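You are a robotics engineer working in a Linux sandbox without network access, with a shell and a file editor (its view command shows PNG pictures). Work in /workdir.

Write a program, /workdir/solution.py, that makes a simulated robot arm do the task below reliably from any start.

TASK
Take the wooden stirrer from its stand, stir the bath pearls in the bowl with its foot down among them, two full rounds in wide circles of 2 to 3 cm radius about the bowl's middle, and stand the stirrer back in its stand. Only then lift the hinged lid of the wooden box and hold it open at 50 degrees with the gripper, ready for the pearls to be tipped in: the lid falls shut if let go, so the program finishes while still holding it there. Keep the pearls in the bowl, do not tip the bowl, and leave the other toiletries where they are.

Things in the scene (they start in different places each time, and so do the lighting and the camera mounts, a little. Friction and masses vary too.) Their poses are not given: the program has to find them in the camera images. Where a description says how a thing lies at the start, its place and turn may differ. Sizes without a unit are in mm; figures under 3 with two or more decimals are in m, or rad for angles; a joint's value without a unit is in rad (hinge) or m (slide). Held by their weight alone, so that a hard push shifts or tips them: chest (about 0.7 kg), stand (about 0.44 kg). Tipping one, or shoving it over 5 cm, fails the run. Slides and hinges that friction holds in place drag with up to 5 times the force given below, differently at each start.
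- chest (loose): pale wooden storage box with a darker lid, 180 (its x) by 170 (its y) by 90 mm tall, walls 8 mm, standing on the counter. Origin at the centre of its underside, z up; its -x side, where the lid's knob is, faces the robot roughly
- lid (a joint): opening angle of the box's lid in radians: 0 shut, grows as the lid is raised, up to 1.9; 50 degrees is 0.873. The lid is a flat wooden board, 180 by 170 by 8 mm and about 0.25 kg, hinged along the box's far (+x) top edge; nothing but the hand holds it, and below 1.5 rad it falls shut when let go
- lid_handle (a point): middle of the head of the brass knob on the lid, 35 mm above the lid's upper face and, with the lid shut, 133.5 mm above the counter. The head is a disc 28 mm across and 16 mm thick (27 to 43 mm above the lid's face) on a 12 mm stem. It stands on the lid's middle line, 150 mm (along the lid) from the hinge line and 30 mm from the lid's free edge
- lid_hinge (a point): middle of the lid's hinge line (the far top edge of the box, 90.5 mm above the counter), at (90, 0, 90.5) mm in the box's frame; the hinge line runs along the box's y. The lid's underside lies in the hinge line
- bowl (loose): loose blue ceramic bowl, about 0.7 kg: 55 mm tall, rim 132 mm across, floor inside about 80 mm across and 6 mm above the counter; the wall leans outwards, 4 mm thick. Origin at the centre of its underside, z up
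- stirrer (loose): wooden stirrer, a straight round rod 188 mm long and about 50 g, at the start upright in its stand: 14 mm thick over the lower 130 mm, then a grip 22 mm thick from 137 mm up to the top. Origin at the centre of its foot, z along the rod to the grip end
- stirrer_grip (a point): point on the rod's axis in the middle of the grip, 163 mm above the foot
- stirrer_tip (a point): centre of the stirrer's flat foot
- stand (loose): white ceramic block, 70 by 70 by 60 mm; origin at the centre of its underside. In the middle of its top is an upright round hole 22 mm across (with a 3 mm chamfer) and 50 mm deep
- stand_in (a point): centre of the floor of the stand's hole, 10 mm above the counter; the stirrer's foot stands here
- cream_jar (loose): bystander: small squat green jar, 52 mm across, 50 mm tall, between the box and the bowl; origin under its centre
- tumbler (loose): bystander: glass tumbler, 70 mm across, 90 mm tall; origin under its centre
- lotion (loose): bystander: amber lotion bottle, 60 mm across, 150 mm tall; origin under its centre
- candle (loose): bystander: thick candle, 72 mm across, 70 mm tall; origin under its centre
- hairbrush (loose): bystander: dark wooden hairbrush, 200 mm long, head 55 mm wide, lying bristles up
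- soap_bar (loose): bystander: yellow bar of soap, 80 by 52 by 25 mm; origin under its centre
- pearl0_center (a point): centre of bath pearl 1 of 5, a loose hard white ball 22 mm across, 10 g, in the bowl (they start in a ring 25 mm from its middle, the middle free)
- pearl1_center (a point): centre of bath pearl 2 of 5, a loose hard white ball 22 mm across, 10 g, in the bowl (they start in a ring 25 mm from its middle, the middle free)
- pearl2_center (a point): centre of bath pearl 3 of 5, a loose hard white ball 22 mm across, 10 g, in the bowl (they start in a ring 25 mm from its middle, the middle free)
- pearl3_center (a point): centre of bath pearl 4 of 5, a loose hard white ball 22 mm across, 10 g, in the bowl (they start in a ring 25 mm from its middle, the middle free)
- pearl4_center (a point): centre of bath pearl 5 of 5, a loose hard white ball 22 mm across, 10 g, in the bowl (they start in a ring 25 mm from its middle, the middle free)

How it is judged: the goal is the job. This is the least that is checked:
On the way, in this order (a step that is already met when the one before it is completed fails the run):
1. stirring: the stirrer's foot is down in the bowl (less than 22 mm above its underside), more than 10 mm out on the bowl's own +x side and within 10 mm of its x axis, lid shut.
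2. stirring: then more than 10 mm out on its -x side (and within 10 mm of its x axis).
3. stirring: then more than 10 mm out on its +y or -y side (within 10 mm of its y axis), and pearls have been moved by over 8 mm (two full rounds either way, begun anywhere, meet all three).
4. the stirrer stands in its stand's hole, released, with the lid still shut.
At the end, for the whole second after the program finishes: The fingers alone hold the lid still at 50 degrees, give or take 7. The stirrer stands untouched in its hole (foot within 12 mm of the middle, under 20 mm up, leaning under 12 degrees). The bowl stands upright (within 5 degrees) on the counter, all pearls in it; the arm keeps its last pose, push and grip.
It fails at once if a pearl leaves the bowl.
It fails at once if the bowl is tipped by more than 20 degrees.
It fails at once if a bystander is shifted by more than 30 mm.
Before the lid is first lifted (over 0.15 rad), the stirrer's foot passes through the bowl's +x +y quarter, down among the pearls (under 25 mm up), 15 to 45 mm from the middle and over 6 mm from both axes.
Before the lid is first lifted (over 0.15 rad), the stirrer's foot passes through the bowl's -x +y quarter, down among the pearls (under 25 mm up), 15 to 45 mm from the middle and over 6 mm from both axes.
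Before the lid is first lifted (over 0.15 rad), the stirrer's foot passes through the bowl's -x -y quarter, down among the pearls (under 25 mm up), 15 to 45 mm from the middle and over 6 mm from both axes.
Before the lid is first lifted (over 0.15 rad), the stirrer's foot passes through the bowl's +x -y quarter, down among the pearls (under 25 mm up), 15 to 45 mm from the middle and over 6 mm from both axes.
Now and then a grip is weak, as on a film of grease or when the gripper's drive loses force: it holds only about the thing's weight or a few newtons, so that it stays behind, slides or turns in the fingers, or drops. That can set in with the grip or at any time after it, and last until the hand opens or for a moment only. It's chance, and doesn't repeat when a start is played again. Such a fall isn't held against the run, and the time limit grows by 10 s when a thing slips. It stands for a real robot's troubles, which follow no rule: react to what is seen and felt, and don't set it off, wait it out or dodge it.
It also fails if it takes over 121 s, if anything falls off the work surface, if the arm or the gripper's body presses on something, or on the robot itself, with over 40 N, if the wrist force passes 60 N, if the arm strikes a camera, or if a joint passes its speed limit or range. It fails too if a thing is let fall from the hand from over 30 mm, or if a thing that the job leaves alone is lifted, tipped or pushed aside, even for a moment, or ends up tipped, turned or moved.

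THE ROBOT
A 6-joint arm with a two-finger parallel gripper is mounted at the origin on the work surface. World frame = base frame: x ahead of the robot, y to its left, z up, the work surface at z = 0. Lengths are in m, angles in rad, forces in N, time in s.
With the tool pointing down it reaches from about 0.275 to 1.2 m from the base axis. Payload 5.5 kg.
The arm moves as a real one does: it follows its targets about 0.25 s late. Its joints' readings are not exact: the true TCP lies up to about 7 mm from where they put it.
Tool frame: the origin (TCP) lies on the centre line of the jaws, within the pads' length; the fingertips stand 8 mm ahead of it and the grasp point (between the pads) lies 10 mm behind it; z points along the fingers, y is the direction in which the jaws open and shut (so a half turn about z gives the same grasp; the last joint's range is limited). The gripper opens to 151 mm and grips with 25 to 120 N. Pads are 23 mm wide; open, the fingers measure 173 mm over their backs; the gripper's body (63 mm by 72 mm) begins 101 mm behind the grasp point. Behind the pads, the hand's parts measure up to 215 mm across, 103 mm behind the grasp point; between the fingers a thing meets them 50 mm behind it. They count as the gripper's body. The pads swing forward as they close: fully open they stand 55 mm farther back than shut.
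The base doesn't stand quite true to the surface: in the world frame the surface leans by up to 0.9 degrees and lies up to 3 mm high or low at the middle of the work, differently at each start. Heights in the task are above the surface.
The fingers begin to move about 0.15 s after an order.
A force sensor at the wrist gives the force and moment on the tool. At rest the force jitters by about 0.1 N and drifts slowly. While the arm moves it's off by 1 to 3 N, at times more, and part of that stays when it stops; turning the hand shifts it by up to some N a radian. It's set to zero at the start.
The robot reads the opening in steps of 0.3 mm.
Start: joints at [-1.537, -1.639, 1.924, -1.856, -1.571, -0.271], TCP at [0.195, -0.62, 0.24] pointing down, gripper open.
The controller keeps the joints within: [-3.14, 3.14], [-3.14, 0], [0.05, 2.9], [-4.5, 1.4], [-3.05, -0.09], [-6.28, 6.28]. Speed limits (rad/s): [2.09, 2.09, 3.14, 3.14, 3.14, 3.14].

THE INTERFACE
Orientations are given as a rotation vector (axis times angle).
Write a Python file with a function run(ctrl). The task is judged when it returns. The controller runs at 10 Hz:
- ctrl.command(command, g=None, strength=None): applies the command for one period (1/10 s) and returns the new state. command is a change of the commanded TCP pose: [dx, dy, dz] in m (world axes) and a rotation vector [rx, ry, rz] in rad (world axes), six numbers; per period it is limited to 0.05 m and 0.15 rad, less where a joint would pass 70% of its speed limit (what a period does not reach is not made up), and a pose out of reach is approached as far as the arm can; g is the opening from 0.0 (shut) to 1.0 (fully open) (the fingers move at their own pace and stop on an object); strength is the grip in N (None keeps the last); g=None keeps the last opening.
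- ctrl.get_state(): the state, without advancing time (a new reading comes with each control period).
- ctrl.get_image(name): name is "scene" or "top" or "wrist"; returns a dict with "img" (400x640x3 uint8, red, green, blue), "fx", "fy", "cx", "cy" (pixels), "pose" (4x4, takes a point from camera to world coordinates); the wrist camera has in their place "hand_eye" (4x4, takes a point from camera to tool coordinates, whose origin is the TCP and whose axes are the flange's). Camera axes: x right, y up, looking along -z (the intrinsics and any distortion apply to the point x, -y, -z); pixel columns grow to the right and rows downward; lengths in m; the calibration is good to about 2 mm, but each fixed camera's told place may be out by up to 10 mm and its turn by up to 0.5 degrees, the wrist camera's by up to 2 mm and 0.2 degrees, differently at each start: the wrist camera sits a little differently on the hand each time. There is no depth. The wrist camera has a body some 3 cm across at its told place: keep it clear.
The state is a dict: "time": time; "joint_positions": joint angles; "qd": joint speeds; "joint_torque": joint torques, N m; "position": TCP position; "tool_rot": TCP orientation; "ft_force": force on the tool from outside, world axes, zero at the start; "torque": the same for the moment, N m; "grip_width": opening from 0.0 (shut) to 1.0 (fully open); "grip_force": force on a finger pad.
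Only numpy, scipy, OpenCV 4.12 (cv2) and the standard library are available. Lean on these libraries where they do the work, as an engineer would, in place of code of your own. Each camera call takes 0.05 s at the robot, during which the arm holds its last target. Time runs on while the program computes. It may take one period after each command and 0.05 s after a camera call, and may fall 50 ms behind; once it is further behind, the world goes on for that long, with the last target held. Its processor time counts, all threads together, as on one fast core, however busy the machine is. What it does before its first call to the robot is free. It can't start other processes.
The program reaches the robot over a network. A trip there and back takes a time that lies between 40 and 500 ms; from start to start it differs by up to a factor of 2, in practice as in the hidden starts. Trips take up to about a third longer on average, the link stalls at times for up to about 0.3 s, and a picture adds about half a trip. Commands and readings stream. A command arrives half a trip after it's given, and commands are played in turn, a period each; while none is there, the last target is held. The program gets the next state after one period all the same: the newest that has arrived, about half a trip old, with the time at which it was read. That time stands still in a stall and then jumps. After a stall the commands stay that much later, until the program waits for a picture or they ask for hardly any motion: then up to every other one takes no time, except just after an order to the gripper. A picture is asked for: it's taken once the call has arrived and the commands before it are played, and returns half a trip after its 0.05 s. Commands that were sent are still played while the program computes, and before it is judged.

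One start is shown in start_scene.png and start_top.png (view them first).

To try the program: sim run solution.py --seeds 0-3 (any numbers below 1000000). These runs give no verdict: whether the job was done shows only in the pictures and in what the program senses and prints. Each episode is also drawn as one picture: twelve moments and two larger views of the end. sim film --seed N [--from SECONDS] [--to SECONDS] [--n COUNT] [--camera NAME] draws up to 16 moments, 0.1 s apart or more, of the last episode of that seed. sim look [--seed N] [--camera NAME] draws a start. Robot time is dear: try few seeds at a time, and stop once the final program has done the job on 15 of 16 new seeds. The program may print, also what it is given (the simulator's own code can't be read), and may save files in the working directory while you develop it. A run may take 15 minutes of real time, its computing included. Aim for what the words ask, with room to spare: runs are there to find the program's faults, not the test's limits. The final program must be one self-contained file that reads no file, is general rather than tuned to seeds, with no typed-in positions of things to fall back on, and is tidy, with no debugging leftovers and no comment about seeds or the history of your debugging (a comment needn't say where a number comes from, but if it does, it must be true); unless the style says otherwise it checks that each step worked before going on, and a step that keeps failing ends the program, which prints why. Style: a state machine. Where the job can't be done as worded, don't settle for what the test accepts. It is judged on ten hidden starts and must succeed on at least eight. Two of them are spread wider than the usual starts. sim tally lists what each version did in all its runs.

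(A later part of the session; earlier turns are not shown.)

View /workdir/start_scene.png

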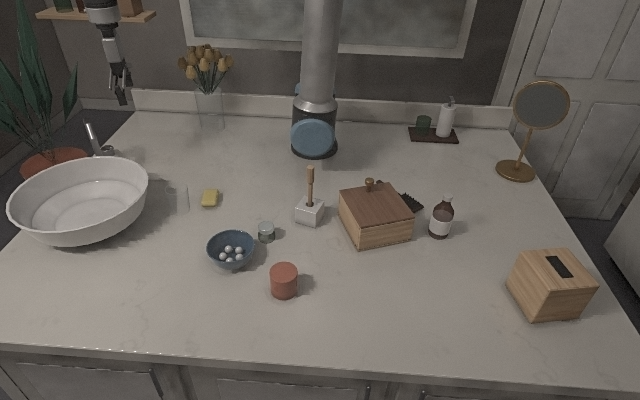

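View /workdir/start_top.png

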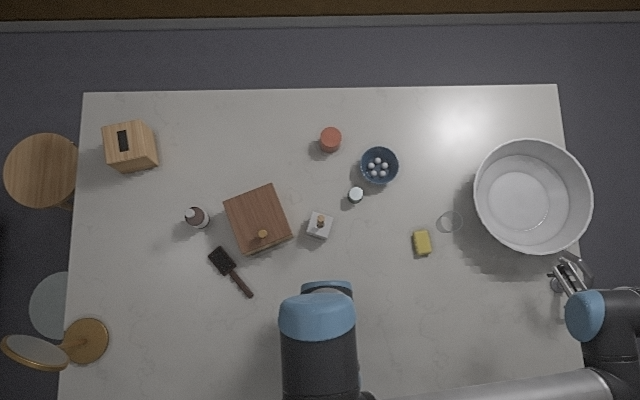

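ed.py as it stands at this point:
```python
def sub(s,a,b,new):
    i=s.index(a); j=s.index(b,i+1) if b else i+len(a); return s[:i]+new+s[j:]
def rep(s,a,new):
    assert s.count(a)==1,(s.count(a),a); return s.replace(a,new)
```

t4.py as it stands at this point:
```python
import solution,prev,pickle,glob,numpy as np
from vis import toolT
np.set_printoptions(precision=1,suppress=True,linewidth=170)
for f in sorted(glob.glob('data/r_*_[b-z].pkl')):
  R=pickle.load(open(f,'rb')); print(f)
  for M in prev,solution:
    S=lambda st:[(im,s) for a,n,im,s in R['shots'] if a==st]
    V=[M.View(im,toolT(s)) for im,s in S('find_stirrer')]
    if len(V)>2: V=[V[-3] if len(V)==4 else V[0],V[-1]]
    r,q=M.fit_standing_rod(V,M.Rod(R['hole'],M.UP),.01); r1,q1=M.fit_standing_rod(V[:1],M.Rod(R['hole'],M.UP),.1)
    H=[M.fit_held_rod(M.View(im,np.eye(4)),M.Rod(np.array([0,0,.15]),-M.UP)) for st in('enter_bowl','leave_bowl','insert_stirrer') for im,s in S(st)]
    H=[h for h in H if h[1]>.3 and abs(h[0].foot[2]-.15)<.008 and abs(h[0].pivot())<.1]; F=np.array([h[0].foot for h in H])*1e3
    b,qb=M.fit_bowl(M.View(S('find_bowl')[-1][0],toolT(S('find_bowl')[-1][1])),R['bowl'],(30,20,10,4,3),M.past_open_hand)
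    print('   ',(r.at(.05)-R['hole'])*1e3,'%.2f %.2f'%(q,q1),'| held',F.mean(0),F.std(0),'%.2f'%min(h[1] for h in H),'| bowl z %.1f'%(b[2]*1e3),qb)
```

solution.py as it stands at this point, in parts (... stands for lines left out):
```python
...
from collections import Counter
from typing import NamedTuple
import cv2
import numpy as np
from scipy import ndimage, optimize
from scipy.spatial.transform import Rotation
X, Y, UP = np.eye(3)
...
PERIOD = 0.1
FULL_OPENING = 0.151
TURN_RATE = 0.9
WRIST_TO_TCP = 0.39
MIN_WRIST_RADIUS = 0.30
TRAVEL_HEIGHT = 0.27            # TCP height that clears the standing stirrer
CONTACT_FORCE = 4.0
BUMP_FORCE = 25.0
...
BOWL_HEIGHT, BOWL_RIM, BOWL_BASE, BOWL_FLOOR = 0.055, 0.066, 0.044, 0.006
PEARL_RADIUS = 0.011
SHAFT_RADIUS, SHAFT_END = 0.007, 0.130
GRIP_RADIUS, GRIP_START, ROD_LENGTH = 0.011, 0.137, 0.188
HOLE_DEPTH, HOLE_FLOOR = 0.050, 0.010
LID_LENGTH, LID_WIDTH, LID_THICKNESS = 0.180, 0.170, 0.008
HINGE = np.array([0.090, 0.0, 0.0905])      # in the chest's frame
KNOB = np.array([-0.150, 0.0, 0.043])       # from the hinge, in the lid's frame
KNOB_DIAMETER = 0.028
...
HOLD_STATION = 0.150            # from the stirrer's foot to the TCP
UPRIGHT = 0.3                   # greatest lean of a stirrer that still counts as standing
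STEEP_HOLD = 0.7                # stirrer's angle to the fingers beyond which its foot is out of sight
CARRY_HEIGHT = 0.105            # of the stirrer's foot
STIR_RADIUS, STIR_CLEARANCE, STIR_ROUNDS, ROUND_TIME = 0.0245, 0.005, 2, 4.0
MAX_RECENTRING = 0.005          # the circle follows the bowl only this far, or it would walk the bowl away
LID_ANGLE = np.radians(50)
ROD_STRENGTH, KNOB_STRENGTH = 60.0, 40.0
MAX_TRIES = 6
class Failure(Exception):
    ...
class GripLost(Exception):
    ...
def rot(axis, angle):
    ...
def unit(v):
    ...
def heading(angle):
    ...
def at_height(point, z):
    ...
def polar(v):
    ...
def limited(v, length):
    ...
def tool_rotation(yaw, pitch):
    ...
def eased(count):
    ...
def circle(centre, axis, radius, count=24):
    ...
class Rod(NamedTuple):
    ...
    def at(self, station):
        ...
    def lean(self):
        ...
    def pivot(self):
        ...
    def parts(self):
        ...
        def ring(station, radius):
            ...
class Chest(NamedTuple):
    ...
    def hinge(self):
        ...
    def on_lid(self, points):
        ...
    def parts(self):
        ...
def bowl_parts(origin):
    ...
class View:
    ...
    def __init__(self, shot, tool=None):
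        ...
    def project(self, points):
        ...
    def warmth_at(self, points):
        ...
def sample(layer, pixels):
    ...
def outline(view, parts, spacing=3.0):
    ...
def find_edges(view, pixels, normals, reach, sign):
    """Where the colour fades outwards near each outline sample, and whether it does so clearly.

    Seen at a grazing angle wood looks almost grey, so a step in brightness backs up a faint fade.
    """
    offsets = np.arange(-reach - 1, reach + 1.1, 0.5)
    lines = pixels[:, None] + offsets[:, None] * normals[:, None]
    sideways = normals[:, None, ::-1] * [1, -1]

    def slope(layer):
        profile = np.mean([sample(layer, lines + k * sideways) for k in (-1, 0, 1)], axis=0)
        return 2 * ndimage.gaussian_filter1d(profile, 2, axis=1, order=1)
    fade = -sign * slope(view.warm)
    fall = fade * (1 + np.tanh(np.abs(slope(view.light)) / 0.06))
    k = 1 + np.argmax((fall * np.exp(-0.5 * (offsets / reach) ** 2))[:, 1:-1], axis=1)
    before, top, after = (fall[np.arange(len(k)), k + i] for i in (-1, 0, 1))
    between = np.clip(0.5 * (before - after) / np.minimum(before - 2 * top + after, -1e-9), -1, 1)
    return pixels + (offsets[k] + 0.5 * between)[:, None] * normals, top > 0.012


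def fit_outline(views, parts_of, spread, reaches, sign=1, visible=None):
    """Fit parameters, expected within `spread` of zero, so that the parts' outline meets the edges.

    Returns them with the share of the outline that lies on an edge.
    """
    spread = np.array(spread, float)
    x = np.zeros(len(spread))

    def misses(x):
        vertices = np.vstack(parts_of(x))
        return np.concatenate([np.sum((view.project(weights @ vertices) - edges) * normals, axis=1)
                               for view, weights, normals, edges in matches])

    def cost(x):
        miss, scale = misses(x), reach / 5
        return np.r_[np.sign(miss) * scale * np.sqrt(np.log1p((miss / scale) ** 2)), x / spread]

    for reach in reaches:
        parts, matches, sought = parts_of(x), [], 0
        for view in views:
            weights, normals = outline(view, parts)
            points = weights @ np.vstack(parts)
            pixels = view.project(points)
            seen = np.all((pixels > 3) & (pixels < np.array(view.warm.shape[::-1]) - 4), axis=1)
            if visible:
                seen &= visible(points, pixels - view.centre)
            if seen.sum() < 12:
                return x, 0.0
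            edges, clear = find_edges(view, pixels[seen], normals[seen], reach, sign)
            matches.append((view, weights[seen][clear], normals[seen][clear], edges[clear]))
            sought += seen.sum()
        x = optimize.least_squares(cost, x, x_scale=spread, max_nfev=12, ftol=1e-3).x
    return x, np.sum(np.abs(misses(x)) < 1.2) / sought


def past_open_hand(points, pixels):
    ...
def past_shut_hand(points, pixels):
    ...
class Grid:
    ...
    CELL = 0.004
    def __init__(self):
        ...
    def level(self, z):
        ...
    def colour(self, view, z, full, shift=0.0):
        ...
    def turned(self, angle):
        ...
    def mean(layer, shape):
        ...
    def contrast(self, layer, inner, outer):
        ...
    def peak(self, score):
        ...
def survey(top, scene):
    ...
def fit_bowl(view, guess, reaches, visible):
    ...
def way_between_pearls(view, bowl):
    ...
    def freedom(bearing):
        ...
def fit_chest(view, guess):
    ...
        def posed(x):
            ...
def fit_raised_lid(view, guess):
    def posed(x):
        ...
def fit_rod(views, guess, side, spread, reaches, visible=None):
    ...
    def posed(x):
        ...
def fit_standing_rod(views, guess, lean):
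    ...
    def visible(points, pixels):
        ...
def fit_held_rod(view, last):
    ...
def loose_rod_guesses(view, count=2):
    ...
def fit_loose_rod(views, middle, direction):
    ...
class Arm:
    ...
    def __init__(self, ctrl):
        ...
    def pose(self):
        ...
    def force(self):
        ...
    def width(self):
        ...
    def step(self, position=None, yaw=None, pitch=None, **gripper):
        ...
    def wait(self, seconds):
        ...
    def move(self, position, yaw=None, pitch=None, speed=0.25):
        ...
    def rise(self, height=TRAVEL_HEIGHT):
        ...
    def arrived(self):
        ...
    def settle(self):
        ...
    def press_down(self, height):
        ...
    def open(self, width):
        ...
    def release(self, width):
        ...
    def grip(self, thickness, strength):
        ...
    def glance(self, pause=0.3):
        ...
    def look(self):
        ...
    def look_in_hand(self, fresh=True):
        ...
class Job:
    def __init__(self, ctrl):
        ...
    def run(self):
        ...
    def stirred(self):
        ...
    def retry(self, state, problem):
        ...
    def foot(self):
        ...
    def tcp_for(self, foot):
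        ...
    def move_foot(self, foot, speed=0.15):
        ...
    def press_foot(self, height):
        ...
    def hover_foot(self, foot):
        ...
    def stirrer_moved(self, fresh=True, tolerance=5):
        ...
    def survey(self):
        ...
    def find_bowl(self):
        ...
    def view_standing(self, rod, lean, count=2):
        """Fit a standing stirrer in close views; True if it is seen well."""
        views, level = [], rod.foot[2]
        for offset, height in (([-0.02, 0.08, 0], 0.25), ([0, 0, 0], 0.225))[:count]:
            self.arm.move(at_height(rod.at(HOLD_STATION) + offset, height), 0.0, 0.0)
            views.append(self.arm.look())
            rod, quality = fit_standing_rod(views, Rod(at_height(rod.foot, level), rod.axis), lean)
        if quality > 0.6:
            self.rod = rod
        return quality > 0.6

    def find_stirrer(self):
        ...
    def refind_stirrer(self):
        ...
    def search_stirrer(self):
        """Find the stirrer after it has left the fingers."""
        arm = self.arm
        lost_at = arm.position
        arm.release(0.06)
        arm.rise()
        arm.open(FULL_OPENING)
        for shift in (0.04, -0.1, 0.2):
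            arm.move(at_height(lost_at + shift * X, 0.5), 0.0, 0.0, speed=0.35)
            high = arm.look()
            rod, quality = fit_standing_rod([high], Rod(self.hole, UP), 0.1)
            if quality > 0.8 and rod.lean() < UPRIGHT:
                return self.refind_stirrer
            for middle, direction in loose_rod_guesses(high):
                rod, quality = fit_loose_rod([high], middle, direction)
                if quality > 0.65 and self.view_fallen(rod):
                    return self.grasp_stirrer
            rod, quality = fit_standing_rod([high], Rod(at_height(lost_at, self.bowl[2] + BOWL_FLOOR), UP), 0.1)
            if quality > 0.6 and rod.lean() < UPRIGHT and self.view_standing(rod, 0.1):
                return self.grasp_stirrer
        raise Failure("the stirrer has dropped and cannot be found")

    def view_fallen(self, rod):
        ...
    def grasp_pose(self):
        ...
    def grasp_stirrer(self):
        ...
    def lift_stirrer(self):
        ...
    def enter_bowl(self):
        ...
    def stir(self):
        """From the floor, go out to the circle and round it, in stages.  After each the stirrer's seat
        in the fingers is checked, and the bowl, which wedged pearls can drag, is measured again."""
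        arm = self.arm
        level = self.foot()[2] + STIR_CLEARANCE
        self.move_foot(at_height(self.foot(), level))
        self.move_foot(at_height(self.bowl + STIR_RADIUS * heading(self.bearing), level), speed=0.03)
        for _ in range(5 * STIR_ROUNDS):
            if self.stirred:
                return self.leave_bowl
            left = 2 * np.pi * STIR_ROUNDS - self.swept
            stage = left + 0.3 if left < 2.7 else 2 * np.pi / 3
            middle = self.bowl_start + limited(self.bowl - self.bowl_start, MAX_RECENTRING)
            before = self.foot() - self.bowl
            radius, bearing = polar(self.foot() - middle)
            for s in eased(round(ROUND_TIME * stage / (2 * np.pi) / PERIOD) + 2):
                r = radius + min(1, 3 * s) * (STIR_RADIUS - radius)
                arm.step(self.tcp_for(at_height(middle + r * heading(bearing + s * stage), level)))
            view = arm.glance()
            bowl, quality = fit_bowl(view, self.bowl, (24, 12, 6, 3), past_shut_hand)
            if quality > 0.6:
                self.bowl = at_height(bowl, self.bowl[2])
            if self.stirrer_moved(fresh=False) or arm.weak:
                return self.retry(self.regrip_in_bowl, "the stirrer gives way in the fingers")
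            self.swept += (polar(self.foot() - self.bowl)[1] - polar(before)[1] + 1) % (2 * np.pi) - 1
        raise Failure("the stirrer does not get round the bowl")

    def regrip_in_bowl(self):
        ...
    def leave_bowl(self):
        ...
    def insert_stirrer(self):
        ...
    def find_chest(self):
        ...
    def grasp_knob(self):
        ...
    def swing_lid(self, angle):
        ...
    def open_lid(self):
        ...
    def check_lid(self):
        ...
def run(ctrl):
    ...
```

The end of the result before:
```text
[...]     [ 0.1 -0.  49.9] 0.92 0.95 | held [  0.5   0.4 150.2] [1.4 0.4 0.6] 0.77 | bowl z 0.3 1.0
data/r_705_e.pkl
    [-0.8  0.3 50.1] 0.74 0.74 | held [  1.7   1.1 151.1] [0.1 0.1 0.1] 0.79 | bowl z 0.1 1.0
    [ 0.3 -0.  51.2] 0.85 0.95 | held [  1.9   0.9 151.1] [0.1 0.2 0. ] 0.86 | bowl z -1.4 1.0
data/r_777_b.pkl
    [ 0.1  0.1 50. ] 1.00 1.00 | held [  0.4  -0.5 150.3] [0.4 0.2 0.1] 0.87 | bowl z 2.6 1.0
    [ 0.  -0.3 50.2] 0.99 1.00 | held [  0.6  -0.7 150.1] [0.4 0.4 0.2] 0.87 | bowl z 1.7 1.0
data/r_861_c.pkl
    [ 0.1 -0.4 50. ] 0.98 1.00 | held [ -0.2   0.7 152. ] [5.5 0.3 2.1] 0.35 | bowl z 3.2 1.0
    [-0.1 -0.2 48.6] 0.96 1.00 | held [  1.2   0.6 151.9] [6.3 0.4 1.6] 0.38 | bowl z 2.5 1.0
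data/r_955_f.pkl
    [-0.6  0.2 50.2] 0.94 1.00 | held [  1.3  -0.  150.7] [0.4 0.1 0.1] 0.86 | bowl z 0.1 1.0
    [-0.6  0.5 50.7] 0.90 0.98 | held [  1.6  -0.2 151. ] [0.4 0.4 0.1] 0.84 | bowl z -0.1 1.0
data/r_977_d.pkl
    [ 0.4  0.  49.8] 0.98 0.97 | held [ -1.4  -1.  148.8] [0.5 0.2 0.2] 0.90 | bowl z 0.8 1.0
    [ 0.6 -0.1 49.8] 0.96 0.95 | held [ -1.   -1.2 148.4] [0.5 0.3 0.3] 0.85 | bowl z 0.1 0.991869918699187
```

```bash
cd /workdir; python3 - <<'E'
from ed import *
s=open('solution.py').read()
s=sub(s,"    fade = -sign * slope(view.warm)","def fit_outline(",'''    fade = -sign * slope(view.warm)
    rows = np.arange(len(fade))
    k = 1 + np.argmax((fade * np.exp(-0.5 * (offsets / reach) ** 2))[:, 1:-1], axis=1)
    before, top, after = (fade[rows, k + i] for i in (-1, 0, 1))
    between = np.clip(0.5 * (before - after) / np.minimum(before - 2 * top + after, -1e-9), -1, 1)
    stepped = np.abs(slope(view.light)[rows, k]) > 0.025
    return pixels + (offsets[k] + 0.5 * between)[:, None] * normals, top > np.where(stepped, 0.005, 0.012)


''')
s=rep(s,"        if quality > 0.6:\n            self.rod = rod\n        return quality > 0.6","        if quality > 0.5:\n            self.rod = rod\n        return quality > 0.5")
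s=rep(s,"if quality > 0.8 and rod.lean() < UPRIGHT:","if quality > 0.65 and rod.lean() < UPRIGHT:")
open('solution.py','w').write(s)
E
python3 t4.py
```

```bash
cd /workdir; sed -n '/^# ---.* arm/,$p' solution.py
```

```text
data/r_013_d.pkl
    [ 0.1  0.2 50.1] 1.00 1.00 | held [  1.5  -1.  152.1] [0.  0.  0.1] 0.99 | bowl z 4.6 1.0
    [ 0.1  0.2 50.1] 1.00 1.00 | held [  1.5  -1.  152.1] [0.  0.  0.1] 0.99 | bowl z 4.6 1.0
data/r_252_f.pkl
    [ 0.1 -0.1 50. ] 0.98 1.00 | held [  1.   -2.  148.8] [0.4 0.2 1. ] 0.66 | bowl z -2.9 1.0
    [ 0.1 -0.2 50. ] 0.99 1.00 | held [  0.9  -2.  148.8] [0.4 0.2 1. ] 0.71 | bowl z -2.9 1.0
data/r_286_d.pkl
    [ 0.1  0.4 49.9] 1.00 1.00 | held [  1.3   1.7 151.1] [0.1 0.1 0. ] 0.83 | bowl z -0.6 1.0
    [ 0.1  0.4 49.9] 1.00 1.00 | held [  1.3   1.7 151.1] [0.1 0.1 0. ] 0.83 | bowl z -0.6 1.0
data/r_386_b.pkl
    [ 0.3  0.2 50.1] 0.94 0.95 | held [ -1.2  -1.1 151.3] [0.6 0.2 0.2] 0.81 | bowl z -0.9 1.0
    [ 0.2 -0.  50.1] 0.95 0.95 | held [ -1.2  -1.1 151.3] [0.6 0.2 0.2] 0.83 | bowl z -0.9 1.0
data/r_460_c.pkl
    [ 0.2  0.1 49.9] 0.93 1.00 | held [ -0.8   1.1 149.7] [0.4 0.2 2.3] 0.81 | bowl z 2.6 1.0
    [ 0.1  0.1 49.9] 0.95 1.00 | held [ -0.8   1.1 149.7] [0.4 0.2 2.3] 0.81 | bowl z 2.6 1.0
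data/r_533_c.pkl
    [ 0.2  0.3 50. ] 0.85 0.95 | held [ -0.5   1.6 153.5] [0.5 0.2 0.5] 0.86 | bowl z 0.0 1.0
    [ 0.3  0.2 50. ] 0.85 0.97 | held [ -0.5   1.6 153.5] [0.5 0.2 0.5] 0.86 | bowl z 0.0 1.0
data/r_682_e.pkl
    [ 0.2  0.1 50.1] 0.95 0.95 | held [ -0.7   0.5 150. ] [0.7 0.2 0.2] 0.86 | bowl z 1.0 1.0
    [ 0.2  0.1 50.1] 0.95 0.95 | held [ -0.7   0.5 150. ] [0.7 0.2 0.2] 0.86 | bowl z 1.0 1.0
data/r_705_e.pkl
    [-0.8  0.3 50.1] 0.74 0.74 | held [  1.7   1.1 151.1] [0.1 0.1 0.1] 0.79 | bowl z 0.1 1.0
    [ 0.1 -0.5 50.2] 0.85 0.93 | held [  1.8   1.1 151.2] [0.1 0.1 0.1] 0.78 | bowl z 0.1 1.0
data/r_777_b.pkl
    [ 0.1  0.1 50. ] 1.00 1.00 | held [  0.4  -0.5 150.3] [0.4 0.2 0.1] 0.87 | bowl z 2.6 1.0
    [ 0.1  0.1 50. ] 1.00 1.00 | held [  0.4  -0.5 150.3] [0.4 0.2 0.1] 0.87 | bowl z 2.6 1.0
data/r_861_c.pkl
    [ 0.1 -0.4 50. ] 0.98 1.00 | held [ -0.2   0.7 152. ] [5.5 0.3 2.1] 0.35 | bowl z 3.2 1.0
    [ 0.1 -0.4 50. ] 0.98 1.00 | held [  0.7   0.7 151.6] [5.9 0.3 2.3] 0.38 | bowl z 3.2 1.0
data/r_955_f.pkl
    [-0.6  0.2 50.2] 0.94 1.00 | held [  1.3  -0.  150.7] [0.4 0.1 0.1] 0.86 | bowl z 0.1 1.0
    [-0.6  0.2 50.2] 0.94 1.00 | held [  1.3  -0.  150.7] [0.4 0.1 0.1] 0.86 | bowl z 0.1 1.0
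data/r_977_d.pkl
    [ 0.4  0.  49.8] 0.98 0.97 | held [ -1.4  -1.  148.8] [0.5 0.2 0.2] 0.90 | bowl z 0.8 1.0
    [ 0.4  0.  49.8] 0.98 0.97 | held [ -1.4  -1.  148.8] [0.5 0.2 0.2] 0.90 | bowl z 0.8 1.0
```

```text
# --------------------------------------------------------------------- arm

class Arm:
    """Streams TCP targets, given as a position, a yaw and a pitch, and watches the grip."""

    def __init__(self, ctrl):
        self.ctrl = ctrl
        self.state = ctrl.get_state()
        self.position = np.array(self.state["position"])
        self.rotation = self.pose()[:3, :3]
        self.yaw, self.pitch = np.arctan2(self.rotation[1, 0], self.rotation[0, 0]), 0.0
        self.shot = None        # the last wrist picture
        self.held = None        # thickness of what the fingers hold, and the strength ordered
        self.weak = False       # the present grip has been felt or seen to give way

    def pose(self):
        pose = np.eye(4)
        pose[:3, :3] = Rotation.from_rotvec(self.state["tool_rot"]).as_matrix()
        pose[:3, 3] = self.state["position"]
        return pose

    def force(self):
        return np.array(self.state["ft_force"])

    def width(self):
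        return self.state["grip_width"] * FULL_OPENING

    def step(self, position=None, yaw=None, pitch=None, **gripper):
        position = self.position if position is None else position
        self.yaw = self.yaw if yaw is None else yaw
        self.pitch = self.pitch if pitch is None else pitch
        rotation = tool_rotation(self.yaw, self.pitch)
        turn = Rotation.from_matrix(rotation @ self.rotation.T).as_rotvec()
        self.state = self.ctrl.command(np.r_[position - self.position, turn], **gripper)
        self.position, self.rotation = position, rotation
        if self.held:
            thickness, strength = self.held
            self.weak |= self.state["grip_force"] < 0.5 * strength
            if self.width() < thickness / 2:
                self.held = None
                raise GripLost

    def wait(self, seconds):
        for _ in range(round(seconds / PERIOD)):
            self.step()

    def move(self, position, yaw=None, pitch=None, speed=0.25):
        """Move along a straight line.  Backs off and fails if the hand runs into something."""
        start = np.r_[self.position, self.yaw, self.pitch]
        change = np.r_[position, self.yaw if yaw is None else yaw, self.pitch if pitch is None else pitch] - start
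        seconds = max(np.linalg.norm(change[:3]) / speed, np.linalg.norm(change[3:]) / TURN_RATE)
        for s in eased(int(seconds / PERIOD) + 3):
            target = start + s * change
            self.step(target[:3], *target[3:])
            if np.linalg.norm(self.force()) > BUMP_FORCE and self.force() @ change[:3] < 0:
                self.step(np.array(self.state["position"]))
                raise Failure("the hand ran into something")

    def rise(self, height=TRAVEL_HEIGHT):
        if self.position[2] < height - 0.005:
            self.move(at_height(self.position, height))

    def arrived(self):
        turn = Rotation.from_matrix(self.rotation @ self.pose()[:3, :3].T).magnitude()
        near = np.linalg.norm(self.state["position"] - self.position) < 0.002 and turn < 0.01
        return near and np.abs(self.state["qd"]).max() < 0.005

    def settle(self):
        """Wait for the arm to reach its target; what the controller cut short is commanded again."""
        for _ in range(3):
            for _ in range(20):
                if self.arrived():
                    return
                self.step()
            goal = self.position
            self.position, self.rotation = np.array(self.state["position"]), self.pose()[:3, :3]
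            self.move(goal)
        raise Failure("the arm does not reach its target")

    def press_down(self, height):
        """Descend to a TCP height, only ever a little ahead of the arm's reported place, which
        bounds the force however late the readings are.  Returns the force met, or None."""
        lead = 0.003 * min(1, polar(self.position)[0] / 0.55) ** 2      # the arm is stiffer near its base
        rest = self.force()
        for _ in range(150):
            felt, reported = self.force() - rest, self.state["position"][2]
            if np.linalg.norm(felt) > CONTACT_FORCE:
                self.step(at_height(self.position, reported + 0.0005))
                return felt
            if reported < height + 0.001:
                return None
            lowest = max(height, reported - lead, self.position[2] - lead / 3)
            self.step(at_height(self.position, min(self.position[2], lowest)))
        raise Failure("the arm does not descend")

    def open(self, width):
        self.held, self.weak = None, False
        self.step(g=width / FULL_OPENING)

    def release(self, width):
        """Set the opening and wait until the fingers are seen to be there."""
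        self.open(width)
        for _ in range(30):
            if abs(self.width() - width) < 0.005:
                return
            self.step()
        raise Failure("the gripper does not open")

    def grip(self, thickness, strength):
        """Shut the fingers; True if they stop on something of the given thickness."""
        self.step(g=0.0, strength=strength)
        widths = []
        for _ in range(30):
            self.step()
            widths.append(self.width())
            still = len(widths) > 5 and np.ptp(widths[-3:]) < 0.001
            if still and (self.state["grip_force"] > 0 or widths[-1] < thickness / 2):
                break
        if abs(self.width() - thickness) > 0.005:
            return False
        self.held = thickness, strength
        return True

    def glance(self, pause=0.3):
        """A wrist picture placed in the world; good enough after a slow motion."""
        self.wait(pause)
        self.shot = self.ctrl.get_image("wrist")
        self.state = self.ctrl.get_state()
        return View(self.shot, self.pose())

    def look(self):
        """A wrist picture taken at rest."""
        view = self.glance(0.5)
        if not self.arrived():
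            self.settle()
            view = self.glance(0.0)
        return view

    def look_in_hand(self, fresh=True):
        """A wrist picture placed in the tool frame."""
        if fresh:
            self.shot = self.ctrl.get_image("wrist")
        return View(self.shot, np.eye(4))


# ----------------------------------------------------------- state machine

class Job:
    def __init__(self, ctrl):
        self.ctrl = ctrl
        self.arm = Arm(ctrl)
        self.bowl = self.bowl_start = self.chest = None
        self.rod = None         # the stirrer in the world, while it is not held
        self.hold = None        # the stirrer in the tool frame, while it is
        self.hole = None        # floor of the stand's hole
        self.bearing = 0.0      # from the bowl's middle to where stirring begins
        self.swept = 0.0        # angle stirred so far, about the bowl's middle
        self.stirrer_done = False
        self.tries = Counter()
        self.problem = "nothing"

    def run(self):
        state = self.survey
        while state:
            self.tries[state] += 1
            if self.tries[state] > MAX_TRIES:
                raise Failure(f"{state.__name__} keeps failing; last problem: {self.problem}")
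            try:
                state = state()
            except GripLost:
                state = (self.retry(self.find_chest, "the knob slipped out of the fingers") if self.stirrer_done
                         else self.retry(self.search_stirrer, "the stirrer slipped out of the fingers"))

    @property
    def stirred(self):
        return self.swept >= 2 * np.pi * STIR_ROUNDS

    def retry(self, state, problem):
        self.problem = problem
        print(f"{self.arm.state['time']:.1f} s: {problem}; next: {state.__name__}")
        return state

    # Helpers for the held stirrer

    def foot(self):
        return self.arm.position + self.arm.rotation @ self.hold.foot

    def tcp_for(self, foot):
        return foot - self.arm.rotation @ self.hold.foot

    def move_foot(self, foot, speed=0.15):
        """Bring the foot to a place, with the stirrer upright however it sits in the fingers."""
        pitch = self.hold.pivot()
        self.arm.move(foot - tool_rotation(0.0, pitch) @ self.hold.foot, 0.0, pitch, speed)

    def press_foot(self, height):
        return self.arm.press_down(self.tcp_for(height * UP)[2])

    def hover_foot(self, foot):
        """Bring the foot to a place, following the stirrer for as long as it shifts in the fingers."""
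        for _ in range(4):
            self.move_foot(foot, speed=0.08)
            self.arm.wait(0.2)
            if not self.stirrer_moved():
                return

    def stirrer_moved(self, fresh=True, tolerance=5):
        """Look at the stirrer in the fingers.  A shift is followed; over `tolerance` pixels it is a slip."""
        view = self.arm.look_in_hand(fresh)
        seen, quality = fit_held_rod(view, self.hold)
        if quality < 0.35:
            self.arm.wait(0.6)
            seen, quality = fit_held_rod(self.arm.look_in_hand(), self.hold)
        if quality < 0.35:
            raise Failure("the fingers hold something, but the stirrer is not seen in them")
        pixels = max(np.linalg.norm(view.project(seen.at(end)) - view.project(self.hold.at(end)))
                     for end in (0, ROD_LENGTH))
        if pixels > 2.5:
            self.hold = seen
        self.arm.weak |= pixels > tolerance
        return pixels > tolerance

    # Finding things

    def survey(self):
        found = survey(View(self.ctrl.get_image("top")), View(self.ctrl.get_image("scene")))
        if found is None:
            return self.retry(self.survey, "the bowl, the box or the stirrer is not seen")
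        self.bowl, self.chest, self.rod = found
        self.arm.rise(TRAVEL_HEIGHT + 0.02)
        return self.find_bowl

    def find_bowl(self):
        self.arm.move(at_height(self.bowl - 0.015 * X, TRAVEL_HEIGHT), 0.0, speed=0.35)
        bowl, quality = fit_bowl(self.arm.look(), self.bowl, (30, 20, 10, 4, 3), past_open_hand)
        if quality < 0.7:
            return self.retry(self.find_bowl, "the bowl's rim is not clear")
        # The top camera errs for the other things much as it does for the bowl.
        error = bowl - self.bowl
        self.rod = Rod(self.rod.foot + error, UP)
        self.chest = Chest(self.chest.origin + error, self.chest.yaw)
        self.bowl = self.bowl_start = bowl
        return self.find_stirrer

    def view_standing(self, rod, lean, count=2):
        """Fit a standing stirrer in close views; True if it is seen well."""
        views, level = [], rod.foot[2]
        for offset, height in (([-0.02, 0.08, 0], 0.25), ([0, 0, 0], 0.225))[:count]:
            self.arm.move(at_height(rod.at(HOLD_STATION) + offset, height), 0.0, 0.0)
            views.append(self.arm.look())
            rod, quality = fit_standing_rod(views, Rod(at_height(rod.foot, level), rod.axis), lean)
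        if quality > 0.5:
            self.rod = rod
        return quality > 0.5

    def find_stirrer(self):
        """The stirrer as it first stands, which also places the stand's hole."""
        if not self.view_standing(self.rod, 0.01):
            return self.retry(self.find_stirrer, "the stirrer is not clear")
        self.hole = self.rod.at(HOLE_DEPTH) - HOLE_DEPTH * UP
        return self.grasp_stirrer

    def refind_stirrer(self):
        """The stirrer after it has been let go in its stand, where it may lean."""
        self.arm.rise(TRAVEL_HEIGHT - 0.02)
        self.arm.open(FULL_OPENING)
        seen = self.view_standing(Rod(self.hole, UP), 0.1, count=1 if self.stirred else 2)
        off = self.rod.at(HOLE_DEPTH) - self.hole - HOLE_DEPTH * UP
        if not seen or polar(off)[0] > 0.01 or abs(off[2]) > 0.015 or self.rod.lean() > 0.21:
            return self.retry(self.search_stirrer, "the stirrer is not seen standing in its hole")
        self.stirrer_done = self.stirred
        return self.find_chest if self.stirred else self.grasp_stirrer

    def search_stirrer(self):
        """Find the stirrer after it has left the fingers."""
        arm = self.arm
        lost_at = arm.position
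        arm.release(0.06)
        arm.rise()
        arm.open(FULL_OPENING)
        for shift in (0.04, -0.1, 0.2):
            arm.move(at_height(lost_at + shift * X, 0.5), 0.0, 0.0, speed=0.35)
            high = arm.look()
            rod, quality = fit_standing_rod([high], Rod(self.hole, UP), 0.1)
            if quality > 0.65 and rod.lean() < UPRIGHT:
                return self.refind_stirrer
            for middle, direction in loose_rod_guesses(high):
                rod, quality = fit_loose_rod([high], middle, direction)
                if quality > 0.65 and self.view_fallen(rod):
                    return self.grasp_stirrer
            rod, quality = fit_standing_rod([high], Rod(at_height(lost_at, self.bowl[2] + BOWL_FLOOR), UP), 0.1)
            if quality > 0.6 and rod.lean() < UPRIGHT and self.view_standing(rod, 0.1):
                return self.grasp_stirrer
        raise Failure("the stirrer has dropped and cannot be found")

    def view_fallen(self, rod):
        """Fit a fallen stirrer in two close views, one from either side; True if it is seen well."""
        yaw = polar(-rod.axis)[1]
        middle = rod.at(ROD_LENGTH / 2)
        views = []
        for offset in (-0.06, 0.06):
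            self.arm.move(at_height(middle + rot(UP, yaw) @ [-0.03, offset, 0], 0.24), yaw, 0.0)
            views.append(self.arm.look())
        self.rod, quality = fit_loose_rod(views, middle, heading(yaw))
        return quality > 0.7

    # Stirring

    def grasp_pose(self):
        """TCP, yaw and pitch for the stirrer: along it if it stands, else tilted towards its foot."""
        rod, lean = self.rod, self.rod.lean()
        yaw = polar(-rod.axis)[1]
        if lean < 0.04:
            return rod.at(HOLD_STATION), 0.0, 0.0
        if lean < UPRIGHT:
            flip = abs(yaw) > np.pi / 2
            return rod.at(HOLD_STATION), yaw - flip * np.copysign(np.pi, yaw), lean if flip else -lean
        grip = rod.at((GRIP_START + ROD_LENGTH) / 2)
        for tilt in np.arange(np.clip(lean - 1.0, 0.35, 0.85), 0, -0.05):
            fingers = tool_rotation(yaw, -tilt)[:, 2]
            if np.linalg.norm((grip - WRIST_TO_TCP * fingers)[:2]) > MIN_WRIST_RADIUS:
                return grip + 0.004 * fingers, yaw, -tilt
        raise Failure("the stirrer lies out of reach")

    def grasp_stirrer(self):
        arm = self.arm
        tcp, yaw, pitch = self.grasp_pose()
        back = -tool_rotation(yaw, pitch)[:, 2]
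        if self.rod.lean() < UPRIGHT:
            arm.open(0.05)
            arm.move(tcp + 0.065 * back, yaw, pitch)
            arm.release(0.05)
            arm.move(tcp, speed=0.1)
        else:
            arm.open(0.04)
            arm.move(at_height(tcp, 0.22), yaw, pitch)
            arm.move(tcp + 0.012 * UP, speed=0.15)
            arm.wait(0.3)
            if arm.press_down(tcp[2]) is not None:
                arm.move(arm.position + 0.004 * UP)
        arm.wait(0.2)
        if not arm.grip(2 * GRIP_RADIUS, ROD_STRENGTH):
            return self.retry(self.search_stirrer, "the fingers missed the stirrer")
        foot, axis = arm.rotation.T @ (self.rod.foot - arm.position), arm.rotation.T @ self.rod.axis
        self.hold = Rod(foot * [1, 0, 1], unit(axis * [1, 0, 1]))
        return self.lift_stirrer

    def lift_stirrer(self):
        """Lift a little, see that the stirrer has come along, then lift it clear."""
        arm = self.arm
        standing = self.rod.lean() < UPRIGHT
        way, start = self.rod.axis if standing else UP, arm.position
        if not arm.weak:
            arm.move(start + 0.015 * way, speed=0.06)
            arm.wait(0.3)
            seen, quality = fit_held_rod(arm.look_in_hand(), self.hold)
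            arm.weak |= quality < 0.35 or np.linalg.norm(seen.at(HOLD_STATION) - self.hold.at(HOLD_STATION)) > 0.007
            self.hold = seen
        if arm.weak:
            arm.press_down(start[2])
            arm.release(0.05)
            return self.retry(self.refind_stirrer if standing else self.search_stirrer, "the grip on the stirrer is weak")
        if standing:
            arm.move(start + (CARRY_HEIGHT - HOLE_FLOOR) * way, speed=0.15)
            if self.stirrer_moved(tolerance=8) or arm.weak:     # its foot shows only now
                return self.retry(self.insert_stirrer, "the stirrer gives way in the fingers")
            return self.insert_stirrer if self.stirred else self.enter_bowl
        # Held aslant, it goes back to its stand, from where it can be taken properly.
        arm.rise(CARRY_HEIGHT + ROD_LENGTH)
        arm.move(at_height(self.hole, arm.position[2]), 0.0, 0.0)
        arm.move(arm.position, pitch=self.hold.pivot())
        return self.insert_stirrer

    def enter_bowl(self):
        """Lower the foot between the pearls until the floor is felt."""
        arm = self.arm
        self.move_foot(self.bowl + CARRY_HEIGHT * UP, speed=0.2)
        view = arm.look()
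        self.stirrer_moved(fresh=False)
        self.bowl, quality = fit_bowl(view, self.bowl, (24, 12, 6, 3), past_shut_hand)
        if quality < 0.6:
            return self.retry(self.enter_bowl, "the bowl's rim is not clear")
        offset, self.bearing = way_between_pearls(view, self.bowl)
        floor = self.bowl + BOWL_FLOOR * UP + offset
        self.move_foot(floor + 0.035 * UP)
        if self.stirrer_moved() or arm.weak:
            self.hover_foot(floor + 0.03 * UP)
        self.move_foot(floor + 0.004 * UP, speed=0.04)
        arm.settle()
        if self.press_foot(floor[2] - 0.007) is None or arm.weak:
            return self.retry(self.regrip_in_bowl, "the stirrer gives way in the fingers")
        return self.stir

    def stir(self):
        """From the floor, go out to the circle and round it, in stages.  After each the stirrer's seat
        in the fingers is checked, and the bowl, which wedged pearls can drag, is measured again."""
        arm = self.arm
        level = self.foot()[2] + STIR_CLEARANCE
        self.move_foot(at_height(self.foot(), level))
        self.move_foot(at_height(self.bowl + STIR_RADIUS * heading(self.bearing), level), speed=0.03)
        for _ in range(5 * STIR_ROUNDS):
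            if self.stirred:
                return self.leave_bowl
            left = 2 * np.pi * STIR_ROUNDS - self.swept
            stage = left + 0.3 if left < 2.7 else 2 * np.pi / 3
            middle = self.bowl_start + limited(self.bowl - self.bowl_start, MAX_RECENTRING)
            before = self.foot() - self.bowl
            radius, bearing = polar(self.foot() - middle)
            for s in eased(round(ROUND_TIME * stage / (2 * np.pi) / PERIOD) + 2):
                r = radius + min(1, 3 * s) * (STIR_RADIUS - radius)
                arm.step(self.tcp_for(at_height(middle + r * heading(bearing + s * stage), level)))
            view = arm.glance()
            bowl, quality = fit_bowl(view, self.bowl, (24, 12, 6, 3), past_shut_hand)
            if quality > 0.6:
                self.bowl = at_height(bowl, self.bowl[2])
            if self.stirrer_moved(fresh=False) or arm.weak:
                return self.retry(self.regrip_in_bowl, "the stirrer gives way in the fingers")
            self.swept += (polar(self.foot() - self.bowl)[1] - polar(before)[1] + 1) % (2 * np.pi) - 1
        raise Failure("the stirrer does not get round the bowl")

    def regrip_in_bowl(self):
        """Stand the stirrer upright on the bowl's floor, ease the fingers open and grip afresh."""
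        arm = self.arm
        floor = self.bowl[2] + BOWL_FLOOR
        self.stirrer_moved()
        offset = self.foot() - self.bowl
        if polar(offset)[0] > 0.01:
            self.bearing = polar(offset)[1]
        self.hover_foot(at_height(self.bowl + limited(offset, STIR_RADIUS), min(self.foot()[2], floor + 0.003)))
        # Pressing on down also pushes a stirrer that has slid out back into the fingers.
        arm.press_down(min(self.tcp_for((floor - 0.004) * UP)[2], floor + HOLD_STATION))
        arm.wait(0.4)
        arm.open(2 * GRIP_RADIUS + 0.002 + 0.002 * self.tries[self.regrip_in_bowl])
        arm.wait(0.2)
        if not arm.grip(2 * GRIP_RADIUS, ROD_STRENGTH):
            return self.retry(self.search_stirrer, "the fingers missed the stirrer")
        self.stirrer_moved()
        arm.weak = False
        return self.leave_bowl if self.stirred else self.stir

    def leave_bowl(self):
        arm = self.arm
        if not arm.weak:
            arm.move(arm.position + 0.012 * UP, speed=0.06)
            arm.wait(0.2)
            self.stirrer_moved()
        if arm.weak:
            return self.retry(self.regrip_in_bowl, "the stirrer stays behind in the bowl")
        self.move_foot(at_height(self.foot(), self.bowl[2] + CARRY_HEIGHT), speed=0.15)
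        return self.insert_stirrer

    def insert_stirrer(self):
        """Feel the foot into the hole and down to its floor."""
        arm = self.arm
        self.move_foot(at_height(self.hole, CARRY_HEIGHT), speed=0.2)
        self.stirrer_moved()
        mouth = self.hole + HOLE_DEPTH * UP
        aim, margin = mouth, 0.005 if abs(self.hold.pivot()) < UPRIGHT else 0.010
        for attempt in range(8):
            self.hover_foot(aim + margin * UP)
            felt = self.press_foot(mouth[2] - margin - 0.002)
            self.stirrer_moved()
            if felt is None and self.foot()[2] < mouth[2] - 0.003:
                break
            if felt is not None:
                # The chamfer pushes towards the middle; the flat top gives no hint, so try round about.
                push = at_height(felt, 0)
                sloped = np.linalg.norm(push) > 0.4 * abs(felt[2])
                aim = aim + 0.003 * unit(push) if sloped else mouth + 0.007 * heading(2.4 * attempt)
            arm.move(arm.position + 0.015 * UP, speed=0.08)
        else:
            raise Failure("the stirrer does not go into the stand's hole")
        arm.move(self.tcp_for(at_height(self.foot(), self.hole[2] + margin)), speed=0.04)
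        arm.wait(0.2)
        self.press_foot(self.hole[2] - 0.008)
        arm.wait(0.3)
        arm.release(0.06)
        return self.refind_stirrer

    # The lid

    def find_chest(self):
        arm = self.arm
        if arm.pitch or arm.position[2] < TRAVEL_HEIGHT - 0.03:
            arm.release(0.06)
            arm.move(arm.position - 0.05 * arm.rotation[:, 2])
            arm.rise(TRAVEL_HEIGHT - 0.02)
        arm.open(FULL_OPENING)
        arm.move(at_height(self.chest.origin - 0.025 * heading(self.chest.yaw), TRAVEL_HEIGHT + 0.01), self.chest.yaw, 0.0)
        self.chest, quality = fit_chest(arm.look(), self.chest)
        if quality < 0.7:
            return self.retry(self.find_chest, "the lid's outline is not clear")
        return self.grasp_knob

    def grasp_knob(self):
        arm = self.arm
        tcp = self.chest.on_lid(KNOB) - 0.009 * UP
        arm.open(0.055)
        arm.move(tcp + 0.1 * UP, self.chest.yaw)
        arm.release(0.055)
        arm.move(tcp, speed=0.12)
        arm.wait(0.2)
        if not arm.grip(KNOB_DIAMETER, KNOB_STRENGTH) or arm.weak:
            return self.retry(self.find_chest, "the grip on the knob is not sound")
        return self.open_lid

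    def swing_lid(self, angle):
        """Turn the hand about the hinge line, yielding slowly to any force beyond the lid's weight."""
        arm = self.arm
        hinge, axis = self.chest.hinge(), heading(self.chest.yaw + np.pi / 2)
        lever, pitch = arm.position - hinge, arm.pitch
        for s in eased(int(abs(angle) / 0.25 / PERIOD) + 4):
            load = np.linalg.norm(arm.force())
            if load > 1.5 * BUMP_FORCE:
                raise Failure("the lid is jammed")
            if load > 6:
                hinge = hinge + 1e-5 * (load - 6) * unit(arm.force())
            arm.step(hinge + rot(axis, s * angle) @ lever, pitch=pitch + s * angle)
            if arm.weak and angle > 0:
                return

    def open_lid(self):
        self.swing_lid(LID_ANGLE)
        return self.check_lid

    def check_lid(self):
        """Measure the lid's angle, and finish if it is right and the knob sits firm in the fingers."""
        arm = self.arm
        lid, quality = fit_raised_lid(arm.look(), self.chest._replace(angle=max(arm.pitch, 0.01)))
        arm.wait(0.2)
        slid = np.linalg.norm(lid.on_lid(KNOB) - (arm.position - 0.009 * arm.rotation[:, 2]))
        if quality < 0.5:
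            return self.retry(self.check_lid, "the raised lid is not clear")
        if arm.weak or slid > 0.004:
            self.swing_lid(0.03 - lid.angle)
            arm.settle()
            return self.retry(self.find_chest, "the knob gives way in the fingers")
        if abs(lid.angle - LID_ANGLE) > np.radians(3):
            self.swing_lid(LID_ANGLE - lid.angle)
            return self.retry(self.check_lid, f"the lid stood at {np.degrees(lid.angle):.0f} degrees")
        print(f"Done: the lid is held at {np.degrees(lid.angle):.1f} degrees.")
        return None


def run(ctrl):
    cv2.setNumThreads(1)
    try:
        Job(ctrl).run()
    except Failure as failure:
        print(f"Stopped: {failure}.")
```

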